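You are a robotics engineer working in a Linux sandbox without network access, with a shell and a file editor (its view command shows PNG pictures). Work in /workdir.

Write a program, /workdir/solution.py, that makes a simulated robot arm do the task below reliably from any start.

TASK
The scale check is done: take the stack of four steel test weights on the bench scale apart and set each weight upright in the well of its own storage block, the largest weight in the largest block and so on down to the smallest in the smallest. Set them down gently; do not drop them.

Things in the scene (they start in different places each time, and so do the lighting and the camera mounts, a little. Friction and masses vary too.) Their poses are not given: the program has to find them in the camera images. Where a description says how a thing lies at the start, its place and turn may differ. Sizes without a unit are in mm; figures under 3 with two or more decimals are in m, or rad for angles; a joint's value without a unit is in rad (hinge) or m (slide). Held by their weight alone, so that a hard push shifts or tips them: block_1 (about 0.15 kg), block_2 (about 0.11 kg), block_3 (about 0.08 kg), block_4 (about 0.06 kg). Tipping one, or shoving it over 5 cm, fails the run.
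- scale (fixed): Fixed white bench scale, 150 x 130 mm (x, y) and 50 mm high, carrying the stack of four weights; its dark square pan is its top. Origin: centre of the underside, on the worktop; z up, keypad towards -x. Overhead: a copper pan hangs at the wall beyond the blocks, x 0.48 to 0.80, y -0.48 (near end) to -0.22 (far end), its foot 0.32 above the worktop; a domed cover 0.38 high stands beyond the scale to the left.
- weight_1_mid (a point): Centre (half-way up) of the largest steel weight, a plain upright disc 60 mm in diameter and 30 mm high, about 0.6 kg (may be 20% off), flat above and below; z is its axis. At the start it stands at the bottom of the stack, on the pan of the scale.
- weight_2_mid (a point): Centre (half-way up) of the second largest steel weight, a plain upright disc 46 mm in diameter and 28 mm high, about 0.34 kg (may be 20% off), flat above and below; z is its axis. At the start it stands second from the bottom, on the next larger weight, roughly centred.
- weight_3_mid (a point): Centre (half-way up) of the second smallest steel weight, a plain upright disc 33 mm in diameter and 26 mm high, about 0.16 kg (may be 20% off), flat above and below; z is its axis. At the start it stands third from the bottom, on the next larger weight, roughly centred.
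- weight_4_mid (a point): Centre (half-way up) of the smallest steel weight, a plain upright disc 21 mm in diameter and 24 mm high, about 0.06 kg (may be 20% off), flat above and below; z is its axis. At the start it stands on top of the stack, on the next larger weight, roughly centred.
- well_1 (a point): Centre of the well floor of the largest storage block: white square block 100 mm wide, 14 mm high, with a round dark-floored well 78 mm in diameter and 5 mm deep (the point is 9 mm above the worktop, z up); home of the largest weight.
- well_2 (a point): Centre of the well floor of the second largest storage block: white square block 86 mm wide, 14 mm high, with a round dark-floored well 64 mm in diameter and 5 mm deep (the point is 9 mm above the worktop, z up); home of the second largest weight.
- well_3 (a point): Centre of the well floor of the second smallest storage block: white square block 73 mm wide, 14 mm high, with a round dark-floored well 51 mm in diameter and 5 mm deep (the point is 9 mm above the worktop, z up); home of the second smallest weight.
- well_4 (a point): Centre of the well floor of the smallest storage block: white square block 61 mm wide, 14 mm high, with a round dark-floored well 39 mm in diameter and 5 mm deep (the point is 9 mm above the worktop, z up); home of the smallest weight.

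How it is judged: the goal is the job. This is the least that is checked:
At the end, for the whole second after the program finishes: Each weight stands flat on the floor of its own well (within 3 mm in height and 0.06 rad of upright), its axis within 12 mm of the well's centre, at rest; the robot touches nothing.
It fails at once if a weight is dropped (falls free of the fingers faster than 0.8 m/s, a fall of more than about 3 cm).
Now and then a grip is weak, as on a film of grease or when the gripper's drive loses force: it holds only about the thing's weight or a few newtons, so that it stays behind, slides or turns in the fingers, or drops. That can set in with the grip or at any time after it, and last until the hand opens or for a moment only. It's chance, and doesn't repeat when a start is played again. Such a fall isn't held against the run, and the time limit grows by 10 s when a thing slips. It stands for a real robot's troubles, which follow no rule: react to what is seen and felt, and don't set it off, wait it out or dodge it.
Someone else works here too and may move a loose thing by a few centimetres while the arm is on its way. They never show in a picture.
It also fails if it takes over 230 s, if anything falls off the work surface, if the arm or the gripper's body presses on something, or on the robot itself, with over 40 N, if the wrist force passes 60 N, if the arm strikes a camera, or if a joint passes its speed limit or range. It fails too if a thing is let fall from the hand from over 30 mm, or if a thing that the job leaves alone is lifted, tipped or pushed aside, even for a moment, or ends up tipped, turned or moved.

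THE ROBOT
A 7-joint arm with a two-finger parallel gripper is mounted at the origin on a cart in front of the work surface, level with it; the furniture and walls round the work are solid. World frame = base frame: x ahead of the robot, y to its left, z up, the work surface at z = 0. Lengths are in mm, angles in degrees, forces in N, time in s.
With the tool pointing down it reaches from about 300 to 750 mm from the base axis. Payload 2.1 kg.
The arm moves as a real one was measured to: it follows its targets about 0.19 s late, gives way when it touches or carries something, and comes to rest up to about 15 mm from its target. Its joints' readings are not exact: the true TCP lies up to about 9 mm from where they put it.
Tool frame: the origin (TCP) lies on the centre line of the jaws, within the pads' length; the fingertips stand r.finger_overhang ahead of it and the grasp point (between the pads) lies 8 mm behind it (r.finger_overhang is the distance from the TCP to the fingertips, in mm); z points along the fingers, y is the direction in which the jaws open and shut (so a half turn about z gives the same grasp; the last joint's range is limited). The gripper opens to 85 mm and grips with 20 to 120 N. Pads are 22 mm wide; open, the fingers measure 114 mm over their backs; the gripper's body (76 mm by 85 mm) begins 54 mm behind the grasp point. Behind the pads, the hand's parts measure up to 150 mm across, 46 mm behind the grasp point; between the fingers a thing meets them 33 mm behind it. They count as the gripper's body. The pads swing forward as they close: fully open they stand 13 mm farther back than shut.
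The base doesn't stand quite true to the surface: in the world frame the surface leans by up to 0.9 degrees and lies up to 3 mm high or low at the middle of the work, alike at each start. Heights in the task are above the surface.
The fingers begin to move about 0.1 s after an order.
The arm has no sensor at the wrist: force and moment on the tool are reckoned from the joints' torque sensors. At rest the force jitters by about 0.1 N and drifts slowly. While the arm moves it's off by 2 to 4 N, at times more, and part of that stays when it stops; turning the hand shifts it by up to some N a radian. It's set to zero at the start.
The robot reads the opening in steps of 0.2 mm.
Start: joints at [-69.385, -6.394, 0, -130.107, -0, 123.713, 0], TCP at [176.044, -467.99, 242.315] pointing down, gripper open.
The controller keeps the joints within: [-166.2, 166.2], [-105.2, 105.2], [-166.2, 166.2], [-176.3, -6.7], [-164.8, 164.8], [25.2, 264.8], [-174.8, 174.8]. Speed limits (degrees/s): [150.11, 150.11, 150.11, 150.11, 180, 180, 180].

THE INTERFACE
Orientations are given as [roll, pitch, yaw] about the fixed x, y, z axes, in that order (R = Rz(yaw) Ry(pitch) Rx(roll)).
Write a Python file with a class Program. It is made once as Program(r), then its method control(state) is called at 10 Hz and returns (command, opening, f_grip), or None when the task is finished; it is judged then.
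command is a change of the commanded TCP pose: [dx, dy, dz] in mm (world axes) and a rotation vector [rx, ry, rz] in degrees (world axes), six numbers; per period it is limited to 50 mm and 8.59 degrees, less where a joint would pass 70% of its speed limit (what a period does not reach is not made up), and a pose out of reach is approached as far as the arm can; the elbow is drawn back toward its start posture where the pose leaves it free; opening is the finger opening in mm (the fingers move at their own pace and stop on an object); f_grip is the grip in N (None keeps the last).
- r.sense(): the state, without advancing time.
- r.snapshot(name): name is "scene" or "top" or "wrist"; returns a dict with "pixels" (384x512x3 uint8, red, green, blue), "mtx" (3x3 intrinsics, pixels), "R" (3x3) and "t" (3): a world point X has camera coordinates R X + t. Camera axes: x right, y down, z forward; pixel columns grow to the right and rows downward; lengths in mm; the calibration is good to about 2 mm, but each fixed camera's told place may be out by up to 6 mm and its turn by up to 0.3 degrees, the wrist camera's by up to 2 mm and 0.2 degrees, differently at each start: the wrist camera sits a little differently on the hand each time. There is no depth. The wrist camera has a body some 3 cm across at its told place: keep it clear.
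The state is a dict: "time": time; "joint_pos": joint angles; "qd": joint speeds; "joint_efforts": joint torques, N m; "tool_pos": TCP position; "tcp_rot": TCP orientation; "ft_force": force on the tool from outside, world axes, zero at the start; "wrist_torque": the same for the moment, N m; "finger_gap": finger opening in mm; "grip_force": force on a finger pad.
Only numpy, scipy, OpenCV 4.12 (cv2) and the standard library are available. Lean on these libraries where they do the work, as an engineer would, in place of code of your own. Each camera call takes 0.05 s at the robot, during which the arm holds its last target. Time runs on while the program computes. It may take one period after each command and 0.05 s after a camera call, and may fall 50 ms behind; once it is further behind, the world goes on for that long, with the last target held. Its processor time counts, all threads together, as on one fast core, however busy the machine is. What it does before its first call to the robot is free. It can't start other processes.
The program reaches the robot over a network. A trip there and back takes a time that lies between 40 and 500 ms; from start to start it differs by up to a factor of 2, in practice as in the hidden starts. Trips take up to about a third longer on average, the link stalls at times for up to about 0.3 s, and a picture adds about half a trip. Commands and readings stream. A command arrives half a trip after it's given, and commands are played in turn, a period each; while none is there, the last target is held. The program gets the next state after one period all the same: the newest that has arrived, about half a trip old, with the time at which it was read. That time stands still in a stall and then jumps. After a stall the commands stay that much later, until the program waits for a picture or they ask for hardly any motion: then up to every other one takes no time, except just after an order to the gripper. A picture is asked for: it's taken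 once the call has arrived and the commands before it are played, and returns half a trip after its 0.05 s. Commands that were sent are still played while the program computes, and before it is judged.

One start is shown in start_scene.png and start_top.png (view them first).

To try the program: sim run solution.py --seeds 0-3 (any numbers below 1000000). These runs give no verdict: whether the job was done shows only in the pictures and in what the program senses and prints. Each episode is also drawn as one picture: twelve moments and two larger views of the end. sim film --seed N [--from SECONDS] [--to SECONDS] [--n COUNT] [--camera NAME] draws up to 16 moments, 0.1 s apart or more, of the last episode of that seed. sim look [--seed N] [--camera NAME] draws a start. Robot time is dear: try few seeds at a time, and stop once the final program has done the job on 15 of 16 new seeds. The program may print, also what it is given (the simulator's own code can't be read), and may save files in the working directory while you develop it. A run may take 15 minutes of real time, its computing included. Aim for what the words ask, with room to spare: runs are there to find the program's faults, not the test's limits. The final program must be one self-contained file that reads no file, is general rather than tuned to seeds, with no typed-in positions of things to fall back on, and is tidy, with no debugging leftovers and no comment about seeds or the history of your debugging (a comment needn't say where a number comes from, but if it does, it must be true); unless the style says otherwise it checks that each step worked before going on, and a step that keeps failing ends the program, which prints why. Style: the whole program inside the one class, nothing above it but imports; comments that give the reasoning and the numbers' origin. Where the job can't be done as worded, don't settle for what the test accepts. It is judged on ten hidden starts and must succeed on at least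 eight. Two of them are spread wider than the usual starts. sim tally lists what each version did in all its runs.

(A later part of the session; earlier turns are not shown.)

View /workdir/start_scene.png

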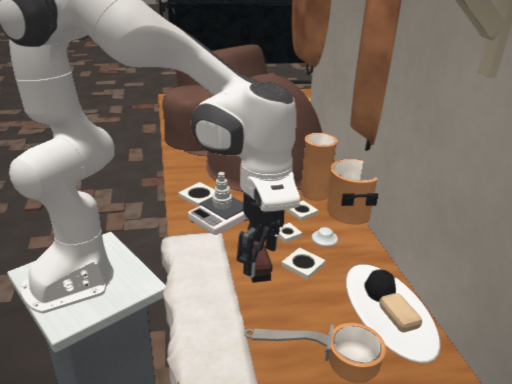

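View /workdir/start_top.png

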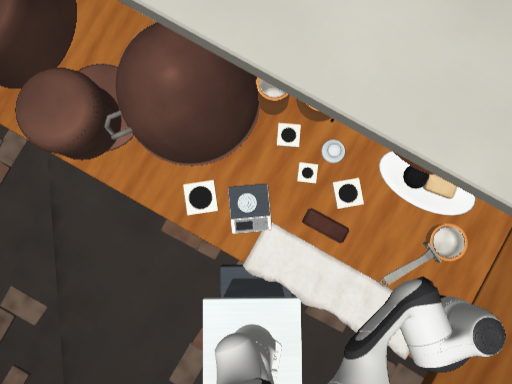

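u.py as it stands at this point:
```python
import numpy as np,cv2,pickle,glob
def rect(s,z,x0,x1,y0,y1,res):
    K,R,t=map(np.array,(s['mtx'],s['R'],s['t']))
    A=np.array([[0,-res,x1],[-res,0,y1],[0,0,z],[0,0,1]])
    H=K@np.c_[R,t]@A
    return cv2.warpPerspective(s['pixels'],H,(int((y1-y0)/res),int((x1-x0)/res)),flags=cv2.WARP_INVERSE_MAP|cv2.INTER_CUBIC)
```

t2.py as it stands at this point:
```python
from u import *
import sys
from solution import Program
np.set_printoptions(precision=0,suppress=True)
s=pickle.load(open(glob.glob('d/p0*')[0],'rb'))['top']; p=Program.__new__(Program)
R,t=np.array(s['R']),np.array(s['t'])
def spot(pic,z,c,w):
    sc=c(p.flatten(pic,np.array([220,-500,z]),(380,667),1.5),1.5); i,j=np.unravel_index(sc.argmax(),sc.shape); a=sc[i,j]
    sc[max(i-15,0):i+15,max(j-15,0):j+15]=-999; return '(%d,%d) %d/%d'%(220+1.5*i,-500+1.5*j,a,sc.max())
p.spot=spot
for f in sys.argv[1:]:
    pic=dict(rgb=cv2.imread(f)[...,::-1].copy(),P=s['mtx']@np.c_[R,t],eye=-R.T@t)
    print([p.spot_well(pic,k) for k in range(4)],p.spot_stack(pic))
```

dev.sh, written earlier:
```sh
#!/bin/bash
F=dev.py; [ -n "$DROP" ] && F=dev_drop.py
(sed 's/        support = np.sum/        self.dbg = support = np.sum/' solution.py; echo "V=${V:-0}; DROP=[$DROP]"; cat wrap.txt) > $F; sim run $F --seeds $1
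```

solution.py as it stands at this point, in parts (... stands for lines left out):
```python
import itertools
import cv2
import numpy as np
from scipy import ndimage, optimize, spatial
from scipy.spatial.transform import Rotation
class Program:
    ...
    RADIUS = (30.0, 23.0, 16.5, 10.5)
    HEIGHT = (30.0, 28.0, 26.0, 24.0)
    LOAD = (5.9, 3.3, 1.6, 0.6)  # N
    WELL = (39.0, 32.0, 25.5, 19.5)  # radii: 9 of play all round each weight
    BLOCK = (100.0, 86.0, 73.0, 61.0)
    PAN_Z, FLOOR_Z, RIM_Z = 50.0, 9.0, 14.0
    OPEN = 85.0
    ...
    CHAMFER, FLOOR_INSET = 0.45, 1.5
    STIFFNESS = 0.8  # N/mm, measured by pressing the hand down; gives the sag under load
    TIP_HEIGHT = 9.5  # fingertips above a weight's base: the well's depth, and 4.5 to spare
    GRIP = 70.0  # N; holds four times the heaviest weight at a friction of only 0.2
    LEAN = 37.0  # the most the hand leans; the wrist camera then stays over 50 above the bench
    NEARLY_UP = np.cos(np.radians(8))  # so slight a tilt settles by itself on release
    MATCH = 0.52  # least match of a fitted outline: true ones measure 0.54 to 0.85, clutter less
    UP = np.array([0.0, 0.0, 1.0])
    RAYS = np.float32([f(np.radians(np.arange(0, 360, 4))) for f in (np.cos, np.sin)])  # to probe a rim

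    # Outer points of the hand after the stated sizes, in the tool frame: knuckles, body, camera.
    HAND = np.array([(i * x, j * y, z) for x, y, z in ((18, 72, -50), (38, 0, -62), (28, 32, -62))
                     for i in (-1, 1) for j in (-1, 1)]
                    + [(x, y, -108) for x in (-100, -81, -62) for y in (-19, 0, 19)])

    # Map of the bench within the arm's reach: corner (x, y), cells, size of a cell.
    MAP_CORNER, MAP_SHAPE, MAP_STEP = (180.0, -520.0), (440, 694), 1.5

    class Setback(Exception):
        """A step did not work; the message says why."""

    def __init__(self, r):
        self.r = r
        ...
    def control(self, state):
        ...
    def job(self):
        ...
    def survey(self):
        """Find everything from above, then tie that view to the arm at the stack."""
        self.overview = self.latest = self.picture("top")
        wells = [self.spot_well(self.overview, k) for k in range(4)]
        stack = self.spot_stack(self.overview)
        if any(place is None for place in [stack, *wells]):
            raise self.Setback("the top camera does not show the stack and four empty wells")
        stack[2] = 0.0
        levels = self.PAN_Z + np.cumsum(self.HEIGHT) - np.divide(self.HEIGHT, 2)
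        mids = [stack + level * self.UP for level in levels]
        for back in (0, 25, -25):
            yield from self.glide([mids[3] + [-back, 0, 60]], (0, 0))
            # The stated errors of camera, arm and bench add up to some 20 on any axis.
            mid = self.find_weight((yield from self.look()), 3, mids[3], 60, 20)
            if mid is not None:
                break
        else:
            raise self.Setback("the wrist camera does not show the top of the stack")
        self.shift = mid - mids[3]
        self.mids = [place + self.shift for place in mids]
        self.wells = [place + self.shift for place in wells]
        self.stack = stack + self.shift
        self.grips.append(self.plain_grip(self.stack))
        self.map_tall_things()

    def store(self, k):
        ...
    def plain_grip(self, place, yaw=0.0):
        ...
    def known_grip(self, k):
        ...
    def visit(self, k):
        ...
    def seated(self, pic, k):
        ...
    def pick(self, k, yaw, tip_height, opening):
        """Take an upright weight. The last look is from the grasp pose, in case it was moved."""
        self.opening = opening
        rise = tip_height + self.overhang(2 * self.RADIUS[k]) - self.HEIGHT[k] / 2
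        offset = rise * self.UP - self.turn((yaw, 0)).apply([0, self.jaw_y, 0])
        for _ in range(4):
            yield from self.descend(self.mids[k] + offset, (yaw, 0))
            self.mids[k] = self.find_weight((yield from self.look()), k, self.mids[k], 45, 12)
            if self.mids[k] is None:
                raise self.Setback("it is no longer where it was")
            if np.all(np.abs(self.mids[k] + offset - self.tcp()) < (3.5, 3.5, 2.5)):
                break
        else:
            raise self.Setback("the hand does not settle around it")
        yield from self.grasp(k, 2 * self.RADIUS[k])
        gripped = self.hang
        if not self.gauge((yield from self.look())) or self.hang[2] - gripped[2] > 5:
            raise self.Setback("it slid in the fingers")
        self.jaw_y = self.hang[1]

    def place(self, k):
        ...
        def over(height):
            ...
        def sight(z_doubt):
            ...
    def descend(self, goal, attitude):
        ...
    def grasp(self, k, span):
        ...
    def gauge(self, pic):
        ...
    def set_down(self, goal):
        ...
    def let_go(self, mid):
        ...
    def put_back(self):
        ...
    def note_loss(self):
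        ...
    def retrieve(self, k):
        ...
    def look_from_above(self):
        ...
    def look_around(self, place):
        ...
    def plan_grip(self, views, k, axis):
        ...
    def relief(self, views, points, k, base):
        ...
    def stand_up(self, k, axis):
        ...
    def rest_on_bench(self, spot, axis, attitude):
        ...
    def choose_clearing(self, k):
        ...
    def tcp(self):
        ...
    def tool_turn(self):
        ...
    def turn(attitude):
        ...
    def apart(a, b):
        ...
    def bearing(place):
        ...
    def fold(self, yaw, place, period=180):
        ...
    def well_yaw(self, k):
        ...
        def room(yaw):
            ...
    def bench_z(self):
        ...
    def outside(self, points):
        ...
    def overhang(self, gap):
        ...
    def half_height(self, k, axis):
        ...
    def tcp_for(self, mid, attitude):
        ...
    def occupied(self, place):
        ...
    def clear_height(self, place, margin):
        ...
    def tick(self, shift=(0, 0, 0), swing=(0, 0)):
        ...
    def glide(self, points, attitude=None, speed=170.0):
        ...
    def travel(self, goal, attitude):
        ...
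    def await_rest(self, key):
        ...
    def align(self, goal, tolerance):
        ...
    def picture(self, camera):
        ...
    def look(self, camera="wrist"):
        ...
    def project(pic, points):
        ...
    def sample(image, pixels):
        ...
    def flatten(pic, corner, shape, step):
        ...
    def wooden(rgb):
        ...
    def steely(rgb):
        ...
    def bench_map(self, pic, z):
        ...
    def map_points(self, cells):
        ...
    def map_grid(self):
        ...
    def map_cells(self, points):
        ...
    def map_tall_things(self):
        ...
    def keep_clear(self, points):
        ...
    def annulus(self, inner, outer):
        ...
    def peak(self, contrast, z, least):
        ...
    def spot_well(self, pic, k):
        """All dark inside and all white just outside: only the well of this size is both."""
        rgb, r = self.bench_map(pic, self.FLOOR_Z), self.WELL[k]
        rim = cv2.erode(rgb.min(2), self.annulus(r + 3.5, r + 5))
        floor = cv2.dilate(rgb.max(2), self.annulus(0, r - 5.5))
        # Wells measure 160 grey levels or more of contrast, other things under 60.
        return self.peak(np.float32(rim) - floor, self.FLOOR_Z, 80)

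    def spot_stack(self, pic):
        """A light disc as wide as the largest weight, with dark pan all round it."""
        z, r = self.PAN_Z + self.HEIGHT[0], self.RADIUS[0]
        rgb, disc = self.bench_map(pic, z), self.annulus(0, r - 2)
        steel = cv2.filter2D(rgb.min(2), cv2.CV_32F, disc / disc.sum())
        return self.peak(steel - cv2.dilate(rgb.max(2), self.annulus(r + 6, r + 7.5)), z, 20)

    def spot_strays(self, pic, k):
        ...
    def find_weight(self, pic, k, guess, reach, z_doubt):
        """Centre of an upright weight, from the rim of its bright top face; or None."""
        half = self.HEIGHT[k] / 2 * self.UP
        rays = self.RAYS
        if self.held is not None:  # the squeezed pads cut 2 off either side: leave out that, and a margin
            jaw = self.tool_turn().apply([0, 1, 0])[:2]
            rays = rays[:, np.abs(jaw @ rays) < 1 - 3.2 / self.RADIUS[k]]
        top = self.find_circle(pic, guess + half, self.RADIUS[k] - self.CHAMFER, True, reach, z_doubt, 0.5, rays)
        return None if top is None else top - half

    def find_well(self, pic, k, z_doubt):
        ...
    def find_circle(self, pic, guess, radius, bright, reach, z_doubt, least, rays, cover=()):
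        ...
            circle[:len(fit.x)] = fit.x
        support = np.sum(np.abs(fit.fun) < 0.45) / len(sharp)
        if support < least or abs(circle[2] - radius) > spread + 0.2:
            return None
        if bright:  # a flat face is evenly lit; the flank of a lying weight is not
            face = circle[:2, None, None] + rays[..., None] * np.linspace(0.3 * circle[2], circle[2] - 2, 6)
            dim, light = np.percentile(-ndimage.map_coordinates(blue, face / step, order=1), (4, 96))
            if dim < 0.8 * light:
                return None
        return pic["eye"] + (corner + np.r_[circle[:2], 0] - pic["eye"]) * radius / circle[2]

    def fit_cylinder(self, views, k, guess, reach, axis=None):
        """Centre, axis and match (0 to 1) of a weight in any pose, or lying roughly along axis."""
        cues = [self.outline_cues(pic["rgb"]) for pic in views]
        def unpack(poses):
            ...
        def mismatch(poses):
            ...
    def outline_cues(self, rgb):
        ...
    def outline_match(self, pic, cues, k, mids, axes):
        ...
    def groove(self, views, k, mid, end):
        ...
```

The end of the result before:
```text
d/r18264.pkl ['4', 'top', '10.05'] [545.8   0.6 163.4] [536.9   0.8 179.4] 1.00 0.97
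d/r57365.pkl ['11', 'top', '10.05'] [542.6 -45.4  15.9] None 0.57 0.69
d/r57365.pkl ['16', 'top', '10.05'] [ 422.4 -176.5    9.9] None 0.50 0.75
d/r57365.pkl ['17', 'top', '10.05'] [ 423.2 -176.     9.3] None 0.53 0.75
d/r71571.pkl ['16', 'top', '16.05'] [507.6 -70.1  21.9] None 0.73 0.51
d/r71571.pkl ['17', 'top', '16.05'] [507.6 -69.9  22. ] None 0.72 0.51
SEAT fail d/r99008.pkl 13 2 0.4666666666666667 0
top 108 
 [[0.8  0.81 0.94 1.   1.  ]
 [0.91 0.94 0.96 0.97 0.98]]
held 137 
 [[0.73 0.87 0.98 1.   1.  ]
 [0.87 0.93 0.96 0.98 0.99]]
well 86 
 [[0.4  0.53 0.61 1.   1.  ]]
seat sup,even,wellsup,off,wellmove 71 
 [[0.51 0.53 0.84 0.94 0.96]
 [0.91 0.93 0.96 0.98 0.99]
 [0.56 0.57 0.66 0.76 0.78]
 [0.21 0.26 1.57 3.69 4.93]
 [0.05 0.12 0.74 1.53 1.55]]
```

```bash
cd /workdir; python3 - <<'E'
exec(open('ed.py').read())
rep("        top = self.find_circle(pic, guess + half, self.RADIUS[k] - self.CHAMFER, True, reach, z_doubt, 0.5, rays)",
'''        # Over 80% of a rim shows as a rule; in a well the far half may fade into the white block.
        least = 0.65 if z_doubt else 0.42
        top = self.find_circle(pic, guess + half, self.RADIUS[k] - self.CHAMFER, True, reach, z_doubt, least, rays)''')
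rep("dim < 0.8 * light","dim < 0.82 * light")
rep('''            self.mids[k] = self.find_weight((yield from self.look()), k, self.mids[k], 45, 12)
            if self.mids[k] is None:
''','''            mid = self.find_weight((yield from self.look()), k, self.mids[k], 45, 12)
            if mid is not None:
                self.mids[k] = mid
            elif opening == self.OPEN:  # only in a tight spot, with a narrower opening, may it be hidden
''')
save()
E
for s in $(seq 100 129); do sim look --seed $s --camera top; done | awk '{print $2}' > looks.txt
cat > t2.py <<'E'
from u import *
import sys
from solution import Program
s=pickle.load(open(glob.glob('d/p0*')[0],'rb'))['top']; p=Program.__new__(Program); p.shift=np.zeros(3); p.home=[np.array([176,-468,242.])]
R,t=np.array(s['R']),np.array(s['t']); o=[]; ims=[]
def peak(sc,z,l):
    r=Program.peak(p,sc,z,l); i,j=np.unravel_index(sc.argmax(),sc.shape); a=sc[i,j]
    sc[max(i-15,0):i+15,max(j-15,0):j+15]=-999; o.append('%d/%d'%(a,sc.max())); return r
p.peak=peak
for f in sys.argv[1:]:
    pic=p.overview=dict(rgb=cv2.imread(f)[...,::-1].copy(),P=s['mtx']@np.c_[R,t],eye=-R.T@t); o.clear()
    p.wells=[p.spot_well(pic,k) for k in range(4)];p.stack=p.spot_stack(pic); p.map_tall_things()
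    print(o,[int(p.leeway[p.map_cells(q)]) for q in [*p.wells,p.stack]],int(min(p.apart(w,p.stack) for w in p.wells)))
    m=p.bench_map(pic,0)[...,::-1].copy(); m[p.leeway<5,2]=255
    for q in [*p.wells,p.stack]: cv2.circle(m,tuple(int(v) for v in p.map_cells(q)[::-1]),8,(0,255,0),-1)
    ims.append(cv2.resize(m,(312,198),interpolation=cv2.INTER_AREA))
cv2.imwrite('m.png',np.vstack([np.hstack(ims[i:i+5]) for i in range(0,30,5)]))
E
python3 t2.py $(cat looks.txt); ./dev.sh 24-25
```

View /workdir/m.png

```text
['168/76', '168/-5', '192/-4', '179/10', '78/32'] [132, 213, 98, 141, 115] 162
['173/-6', '198/39', '210/38', '199/33', '103/39'] [130, 168, 105, 189, 132] 151
['165/-8', '184/-5', '191/12', '183/18', '106/30'] [252, 118, 136, 207, 161] 170
['194/-7', '196/25', '208/20', '213/53', '98/50'] [116, 93, 185, 238, 159] 199
['207/-7', '203/-1', '213/4', '217/36', '70/11'] [89, 198, 263, 127, 111] 142
['188/-6', '201/10', '204/15', '205/44', '69/33'] [113, 183, 235, 109, 143] 168
['205/37', '208/-4', '214/4', '217/26', '86/25'] [152, 173, 230, 194, 128] 157
['204/-6', '210/-3', '209/13', '193/41', '111/24'] [186, 94, 209, 130, 148] 190
['204/-8', '204/-2', '213/4', '196/20', '84/21'] [222, 156, 116, 92, 105] 134
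['204/-6', '214/-3', '217/26', '212/45', '104/33'] [198, 79, 184, 253, 150] 157
['196/-10', '206/20', '193/41', '195/47', '91/36'] [239, 218, 219, 82, 93] 178
['181/-13', '197/-7', '203/14', '199/28', '82/21'] [144, 118, 148, 200, 176] 134
['190/-5', '209/18', '212/31', '213/51', '98/43'] [138, 209, 106, 179, 129] 140
['183/-6', '195/15', '194/29', '181/50', '84/40'] [111, 98, 228, 149, 183] 192
['182/-5', '200/4', '207/20', '198/33', '92/35'] [129, 219, 85, 223, 119] 170
['198/-8', '169/4', '199/-2', '216/65', '82/29'] [226, 115, 199, 76, 165] 166
['195/-5', '172/-5', '182/-4', '167/18', '82/30'] [121, 176, 205, 117, 160] 171
['198/-6', '191/7', '202/32', '192/39', '115/21'] [175, 93, 216, 91, 145] 199
['190/-6', '190/21', '203/29', '200/66', '74/39'] [88, 137, 218, 81, 137] 173
['190/-6', '202/24', '216/28', '211/34', '109/36'] [99, 239, 132, 130, 139] 141
['199/-6', '197/3', '207/30', '200/36', '106/36'] [98, 258, 116, 123, 120] 204
['166/-1', '180/10', '179/22', '188/34', '71/35'] [114, 114, 143, 127, 141] 152
['178/169', '171/-4', '176/3', '193/17', '74/38'] [151, 183, 280, 123, 146] 150
['188/-9', '190/17', '192/5', '196/35', '101/20'] [161, 121, 135, 220, 168] 202
['195/-5', '191/1', '188/20', '206/49', '91/31'] [216, 145, 102, 241, 118] 158
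['175/-3', '188/2', '188/14', '181/16', '92/28'] [218, 124, 79, 187, 164] 139
['197/-8', '208/-3', '210/-2', '206/35', '105/37'] [114, 96, 141, 244, 177] 210
['195/-7', '187/-4', '194/0', '197/40', '96/18'] [106, 193, 138, 180, 180] 160
['200/-8', '194/20', '196/17', '193/40', '91/26'] [85, 123, 206, 184, 156] 164
['192/-9', '203/35', '212/7', '203/30', '86/26'] [154, 145, 220, 76, 152] 210
seed 24: ran (122.48 s, 0.56 s of it while the program computed)
  peaks (forces smoothed over 0.04 s; joint_speed as a share of its limit): {'wrist_N': 8.3, 'joint_speed': 0.28}; upsets: ['block_1 was moved 35 mm at 4.4 s']
  printed:
    tag 62005
    28.9 seated 4 [ 0.7 -0.8  0. ]
    54.4 seated 3 [-1.1  0.2  0. ]
    82.3 seated 2 [3.6 0.6 0. ]
    111.5 seated 1 [ 1.5 -0.8  0. ]
    All four weights stand in their wells.
    120.9 end trip 0.41
seed 25: ran (129.15 s, 0.47 s of it while the program computed)
  peaks (forces smoothed over 0.04 s; joint_speed as a share of its limit): {'wrist_N': 8.72, 'joint_speed': 0.26}
  printed:
    tag 62227
    29.9 seated 4 [ 0.7 -1.9  0. ]
    58.4 seated 3 [-0.  -0.4  0. ]
    87.4 seated 2 [ 1.3 -1.2  0. ]
    115.0 seated 1 [ 1.7 -0.7  0. ]
    All four weights stand in their wells.
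    127.6 end trip 0.45
seed 24 drawn, picture: /workdir/pics/film_29_24.png
seed 25 drawn, picture: /workdir/pics/film_29_25.png
2 run
```

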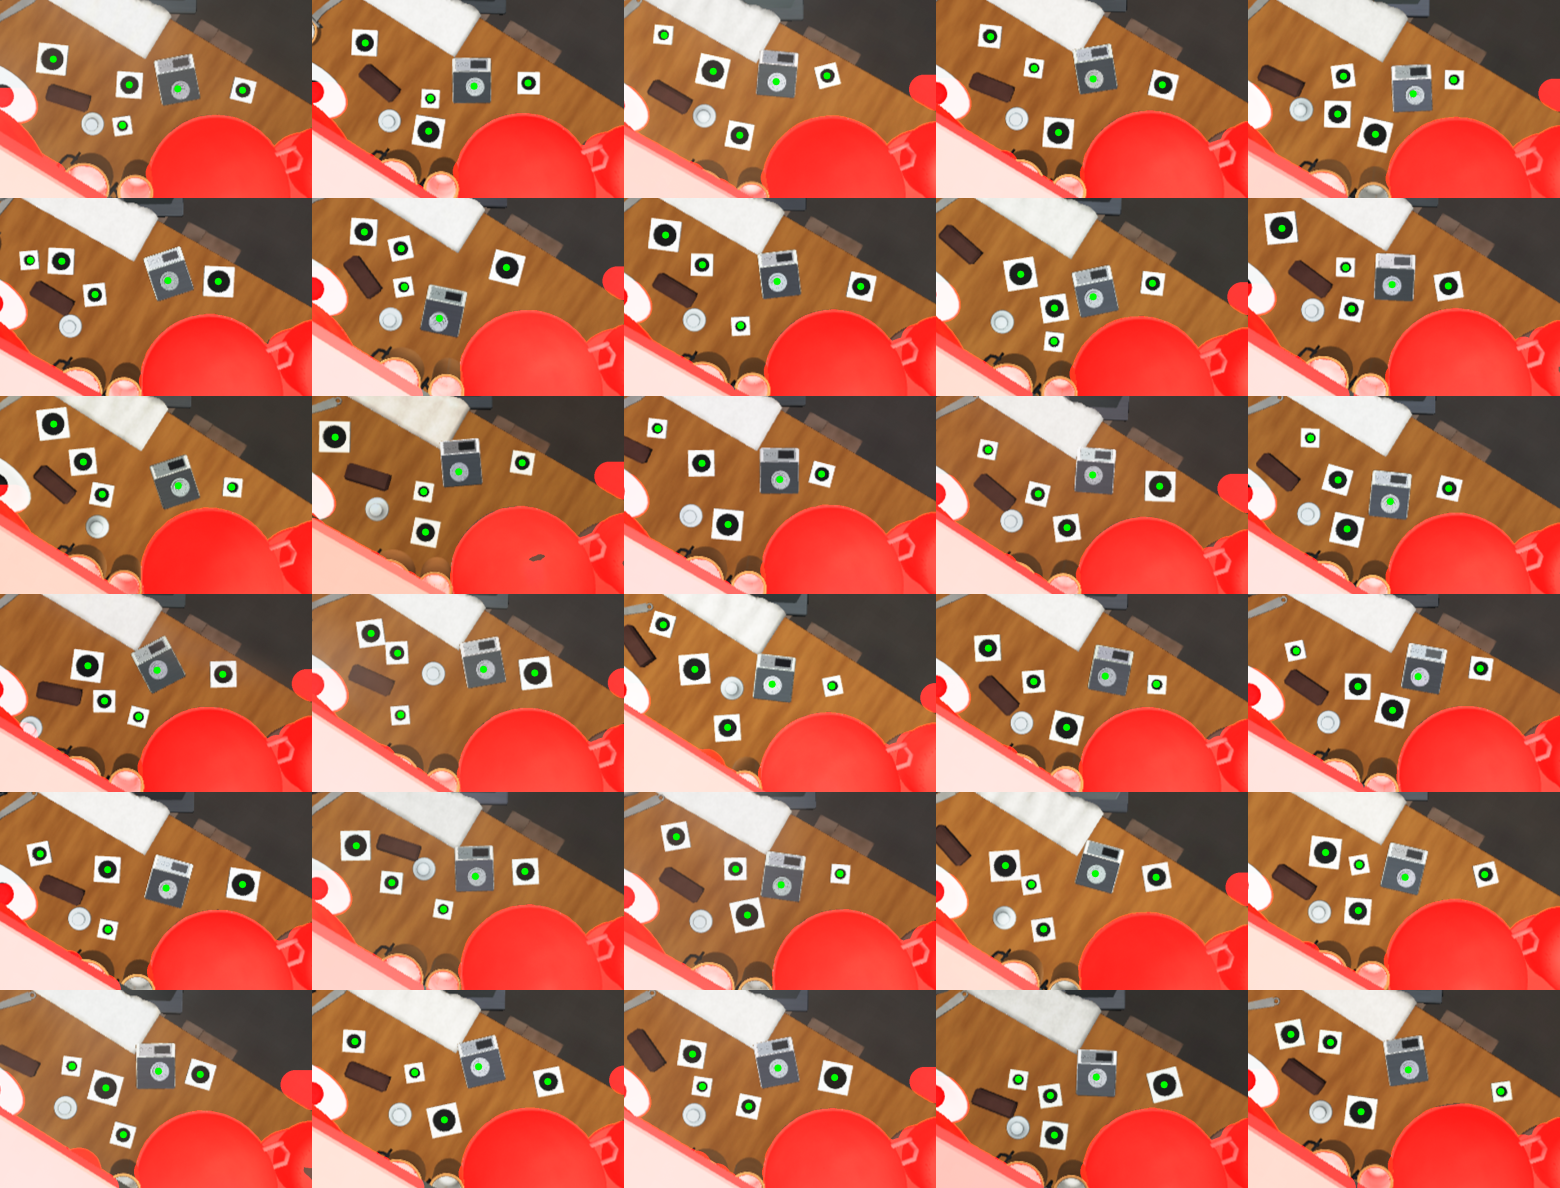

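```bash
cd /workdir; python3 - <<'E'
exec(open('ed.py').read())
rep("(180.0, -520.0), (440, 694)","(180.0, -580.0), (440, 734)")
sect("        # Wells measure 160","    def spot_stack",'''        # The black bun on the white plate looks much like a well, but has little bench around it.
        corner = self.BLOCK[k] / np.sqrt(2)
        around = self.annulus(corner - 6, corner - 2)
        bare = cv2.filter2D(self.wooden(rgb), cv2.CV_32F, around / around.sum())
        # Wells measure 160 grey levels or more of contrast; half of that will do.
        return self.peak((np.float32(rim) - floor) * np.minimum(bare / 0.55, 1), self.FLOOR_Z, 80)

''')
sect('''        self.overview = self.latest = self.picture''',"        stack[2] = 0.0",'''        for retry in (False, True):
            if retry:  # the arm itself may hide a block: draw it back
                self.home = self.target - [110, 0, 0], self.attitude
                yield from self.glide([self.home[0]])
                yield from self.await_rest("tool_pos")
            self.overview = self.latest = self.picture("top")
            wells = [self.spot_well(self.overview, k) for k in range(4)]
            stack = self.spot_stack(self.overview)
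            if all(place is not None for place in [stack, *wells]):
                break
        else:
            raise self.Setback("the top camera does not show the stack and four empty wells")
''')
save()
E
python3 t2.py $(cat looks.txt) | cut -d']' -f1 | paste - - ; ./dev.sh 105; ./dev.sh 111; ./dev.sh 122
```

```text
['168/0', '168/0', '192/0', '179/3', '78/32'	['173/0', '198/39', '210/34', '199/17', '103/39'
['165/0', '184/0', '191/9', '183/9', '106/30'	['194/0', '196/25', '208/16', '213/26', '98/50'
['207/0', '203/0', '213/2', '217/13', '70/11'	['188/0', '201/9', '204/12', '205/23', '69/33'
['205/1', '208/0', '214/2', '217/10', '86/25'	['204/0', '210/0', '209/10', '193/18', '111/24'
['204/0', '204/0', '213/3', '196/8', '84/21'	['204/0', '214/0', '217/18', '212/19', '104/33'
['196/0', '206/0', '193/33', '195/26', '91/36'	['181/0', '197/0', '203/11', '199/12', '82/21'
['190/0', '209/18', '212/24', '213/26', '98/43'	['183/0', '195/15', '194/26', '181/31', '84/40'
['182/0', '200/4', '207/15', '198/15', '92/35'	['198/0', '169/3', '199/0', '216/33', '82/29'
['195/0', '172/0', '182/0', '167/6', '82/30'	['198/0', '191/7', '202/27', '192/19', '115/21'
['190/0', '190/21', '203/26', '200/40', '74/39'	['190/0', '202/24', '216/24', '211/15', '109/36'
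['199/0', '197/2', '207/25', '200/19', '106/36'	['166/0', '180/10', '179/17', '188/20', '71/35'
['178/0', '171/0', '176/2', '193/6', '74/38'	['188/0', '190/0', '192/3', '196/19', '101/20'
['195/0', '191/0', '188/17', '206/26', '91/31'	['175/0', '188/1', '188/11', '181/7', '92/28'
['197/0', '208/0', '210/0', '206/16', '105/37'	['195/0', '187/0', '194/0', '197/19', '96/18'
['200/0', '194/0', '196/13', '193/20', '91/26'	['192/0', '203/0', '212/5', '203/14', '86/26'
seed 105: ran (134.02 s, 0.51 s of it while the program computed)
  peaks (forces smoothed over 0.04 s; joint_speed as a share of its limit): {'wrist_N': 9.13, 'joint_speed': 0.18}; upsets: ['block_1 was moved 29 mm at 40.5 s']
  printed:
    tag 47181
    34.0 seated 4 [ 1.4 -0.7  0. ]
    61.7 seated 3 [-0.6  0.1  0. ]
    93.7 seated 2 [ 1.6 -1.8  0. ]
    122.6 seated 1 [ 1.8 -0.3  0. ]
    All four weights stand in their wells.
    132.4 end trip 0.47
seed 105 drawn, picture: /workdir/pics/film_30_105.png
1 run
seed 111: ran (127.57 s, 0.55 s of it while the program computed)
  peaks (forces smoothed over 0.04 s; joint_speed as a share of its limit): {'wrist_N': 8.99, 'joint_speed': 0.31}
  printed:
    tag 7470
    29.6 seated 4 [-0.7 -0.4  0. ]
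    55.2 seated 3 [-0.9 -2.2  0. ]
    83.1 seated 2 [ 1.1 -0.5  0. ]
    115.2 seated 1 [ 1.6 -2.7  0. ]
    All four weights stand in their wells.
    126.0 end trip 0.44
seed 111 drawn, picture: /workdir/pics/film_31_111.png
1 run
seed 122: ran (126.81 s, 0.56 s of it while the program computed)
  peaks (forces smoothed over 0.04 s; joint_speed as a share of its limit): {'wrist_N': 7.99, 'joint_speed': 0.27}; upsets: ['block_1 was moved 25 mm at 9.2 s']
  printed:
    tag 77964
    29.7 seated 4 [ 0.4 -2.1  0. ]
    56.1 seated 3 [ 0.4 -0.4  0. ]
    85.4 seated 2 [ 1.1 -1.9  0. ]
    113.9 seated 1 [ 1.3 -0.3  0. ]
    All four weights stand in their wells.
    125.2 end trip 0.47
seed 122 drawn, picture: /workdir/pics/film_32_122.png
1 run
```

View /workdir/pics/film_30_105.png

```bash
cd /workdir; DROP=3,2,1,0 ./dev.sh 14-17
```

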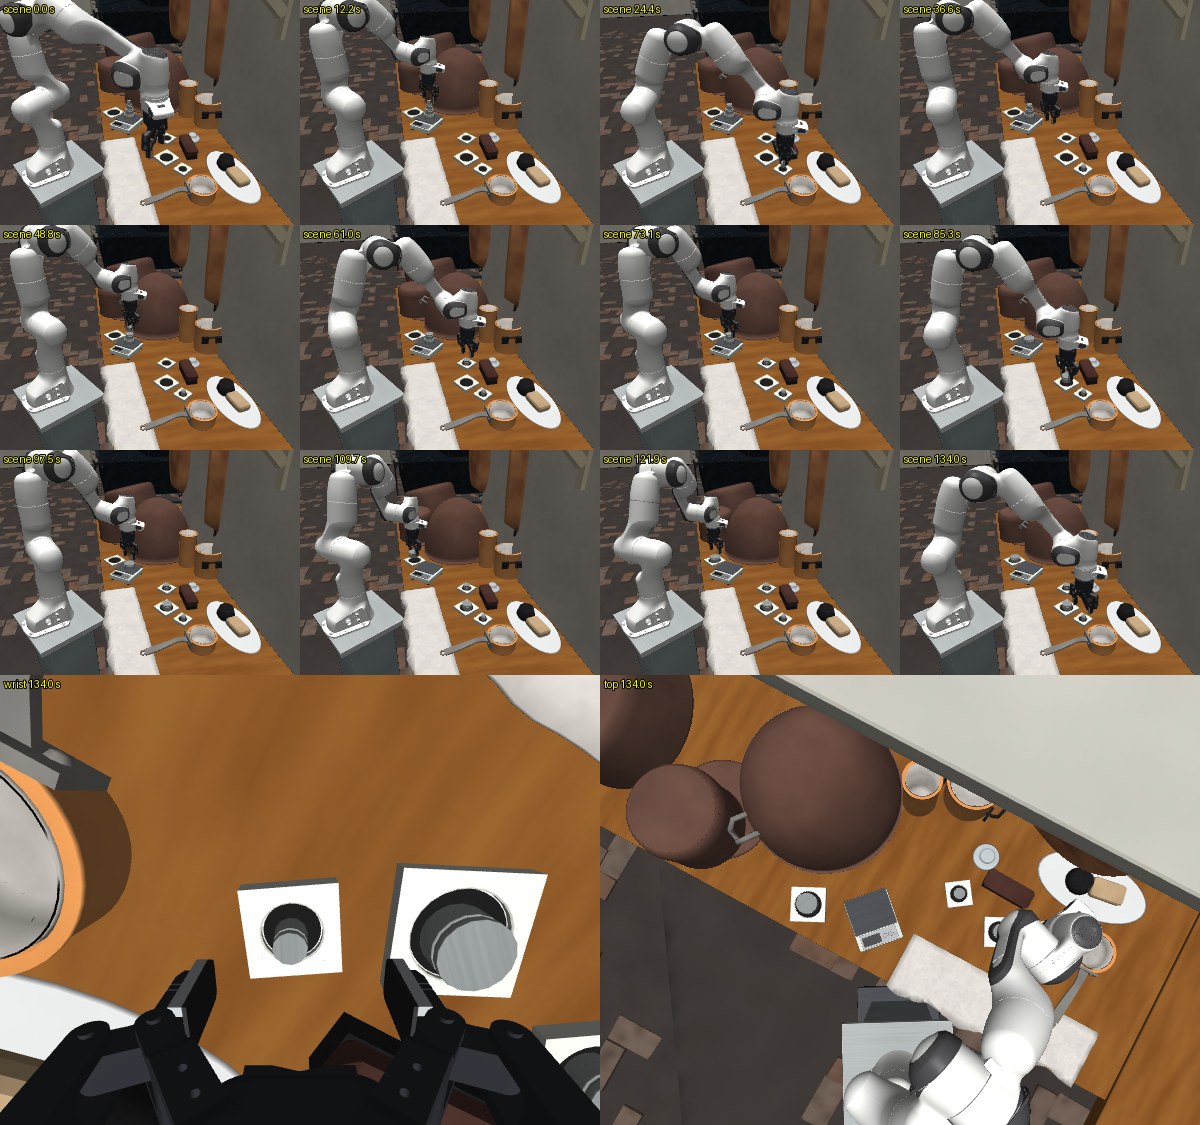

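```text
seed 14: ran (137.29 s, 4.92 s of it while the program computed)
  peaks (forces smoothed over 0.04 s; joint_speed as a share of its limit): {'wrist_N': 24.61, 'joint_speed': 0.31}
  printed:
    tag 18264
    34.9 seated 4 [ 0.8 -0.   0. ]
    50.6 INJECT drop 3 0.7795231655525999
    Weight 3: it slipped out of the fingers.
    58.9 strays [573.  219.9  19.8] [538.5 290.4  19.8] [534.  312.9   8.8] [535.5   2.4  -0.2]
    70.1 cyl pic 14 [577.1 223.2  14.7] [576.7 222.9  14.9] [-76.4 -64.5   0. ] 0.64
    70.1 cyl pic 14 [573.  219.9  41.8] [576.7 222.9  14.9] [-76.4 -64.5   0. ] 0.64
    70.1 grip [-49.8   0.   35.8  26. ]
    Weight 3: the hand is held up by something.
    84.0 strays [573.  219.9  19.8] [538.5 290.4  19.8] [534.  312.9   8.8] [535.5   2.4  -0.2]
    95.2 cyl pic 18 [577.  223.2  14.8] [576.8 222.9  14.6] [-76.4 -64.5   0. ] 0.64
    95.2 cyl pic 18 [573.  219.9  41.8] [576.8 222.9  14.6] [-76.4 -64.5   0. ] 0.64
    95.2 grip [-49.8 -15.   35.5  26. ]
    Weight 3: the hand is held up by something.
    113.1 strays [573.  219.9  19.8] [538.5 290.4  19.8] [534.  312.9   8.8] [535.5   2.4  -0.2]
    124.3 cyl pic 22 [576.9 222.9  15.4] [576.9 222.8  14.9] [-76.2 -64.8  -0. ] 0.65
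    124.3 cyl pic 22 [573.  219.9  41.8] [576.9 222.8  14.9] [-76.2 -64.8  -0. ] 0.65
    124.3 grip [130.4  15.   35.8  26. ]
    Weight 3: the hand is held up by something.
    Giving up: weight 3 keeps failing: the hand is held up by something.
    135.4 end trip 0.51
seed 15: ran (197.26 s, 2.12 s of it while the program computed)
  peaks (forces smoothed over 0.04 s; joint_speed as a share of its limit): {'wrist_N': 8.16, 'joint_speed': 0.69}
  printed:
    tag 25443
    30.3 seated 4 [ 0.9 -0.4  0. ]
    44.3 INJECT drop 3 0.4715387018889352
    Weight 3: it slipped out of the fingers.
    49.4 strays [434.6 -81.5  22.7] [ 409.1 -236.    11.7] [485.6 125.5   2.7]
    58.1 cyl pic 14 [433.1 -84.5  12.2] [433.1 -84.4  11.7] [-43.4 -90.1   0. ] 0.79
    58.1 cyl pic 14 [434.6 -81.5  44.7] [433.1 -84.4  11.7] [-43.4 -90.1   0. ] 0.79
    58.1 grip [-25.7   0.   17.2  26. ]
    68.3 clearing [463.1 -93.5   1. ] 40.0
    82.6 cyl pic 15 [462.3 -94.1  11.5] [469.7 -87.1  12.5] [-77.2 -63.6   0. ] 0.79
    131.0 seated 3 [-0.1 -0.   0. ]
    158.1 seated 2 [ 0.3 -1.5  0. ]
    189.7 seated 1 [ 1.1 -2.   0. ]
    All four weights stand in their wells.
    195.7 end trip 0.41
seed 16: ran (180.92 s, 2.04 s of it while the program computed)
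  peaks (forces smoothed over 0.04 s; joint_speed as a share of its limit): {'wrist_N': 9.57, 'joint_speed': 0.27}; upsets: ['block_1 was moved 20 mm at 6.4 s']
  printed:
    tag 72573
    28.3 seated 4 [0.2 0.  0. ]
    56.4 seated 3 [1.9 0.6 0. ]
    86.4 seated 2 [ 1.1 -2.1  0. ]
    99.8 INJECT drop 1 0.8731526969050669
    Weight 1: it slipped out of the fingers.
    102.4 pic 23 top 29.55 [ 655.5 -105.4   39.3] None None 0.00
    104.2 pic 24 top 29.55 [ 655.5 -105.4   39.3] None None 0.00
    109.8 strays [ 598.5 -102.4   20.3] [490.5 -19.9  20.3] [ 675.  -109.9    9.3] [489.  -19.9   0.3]
    118.7 cyl pic 28 [ 598.5 -102.4   42.3] [596.  -99.1  18. ] [-27.7  -1.7  96.1] 0.82
    118.7 grip [ 3.5  0.  18.8 60. ]
    128.7 clearing [435.  142.1  -1.8] 60.0
    168.1 seated 1 [ 0.7 -0.8  0. ]
    All four weights stand in their wells.
    179.3 end trip 0.38
seed 17: stopped at 44.05 s: the arm or the gripper's body pressed on something with over 40 N (arm wrist2 on pan_2_c14) (44.05 s, 2.1 s of it while the program computed)
  peaks (forces smoothed over 0.04 s; joint_speed as a share of its limit): {'wrist_N': 4.19, 'joint_speed': 0.33}
  printed:
    tag 26799
    16.4 INJECT drop 4 0.9289182062968433
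    Weight 4: it slipped out of the fingers.
    19.0 pic 5 top 10.05 [ 548.3 -142.1   33.9] None None 0.00
    20.8 pic 6 top 10.05 [ 548.3 -142.1   33.9] None None 0.00
    25.9 strays [ 600.8 -221.6   20.9] [ 651.8 -281.6   20.9] [ 548.3 -142.1    9.9] [491.3 -19.1   0.9]
    34.7 cyl pic 10 [ 602.6 -224.7    6.7] [ 601.7 -223.5    7.4] [-63.1  77.6   0. ] 0.57
    34.7 cyl pic 10 [ 600.8 -221.6   42.9] [ 601.7 -223.5    7.4] [-63.1  77.6   0. ] 0.57
    34.7 grip [-50.9  30.   18.7  21. ]
    Weight 4: the hand is held up by something.
seed 14 drawn, picture: /workdir/pics/film_36_14.png
seed 15 drawn, picture: /workdir/pics/film_36_15.png
seed 16 drawn, picture: /workdir/pics/film_36_16.png
seed 17 drawn, picture: /workdir/pics/film_36_17.png
4 run
```

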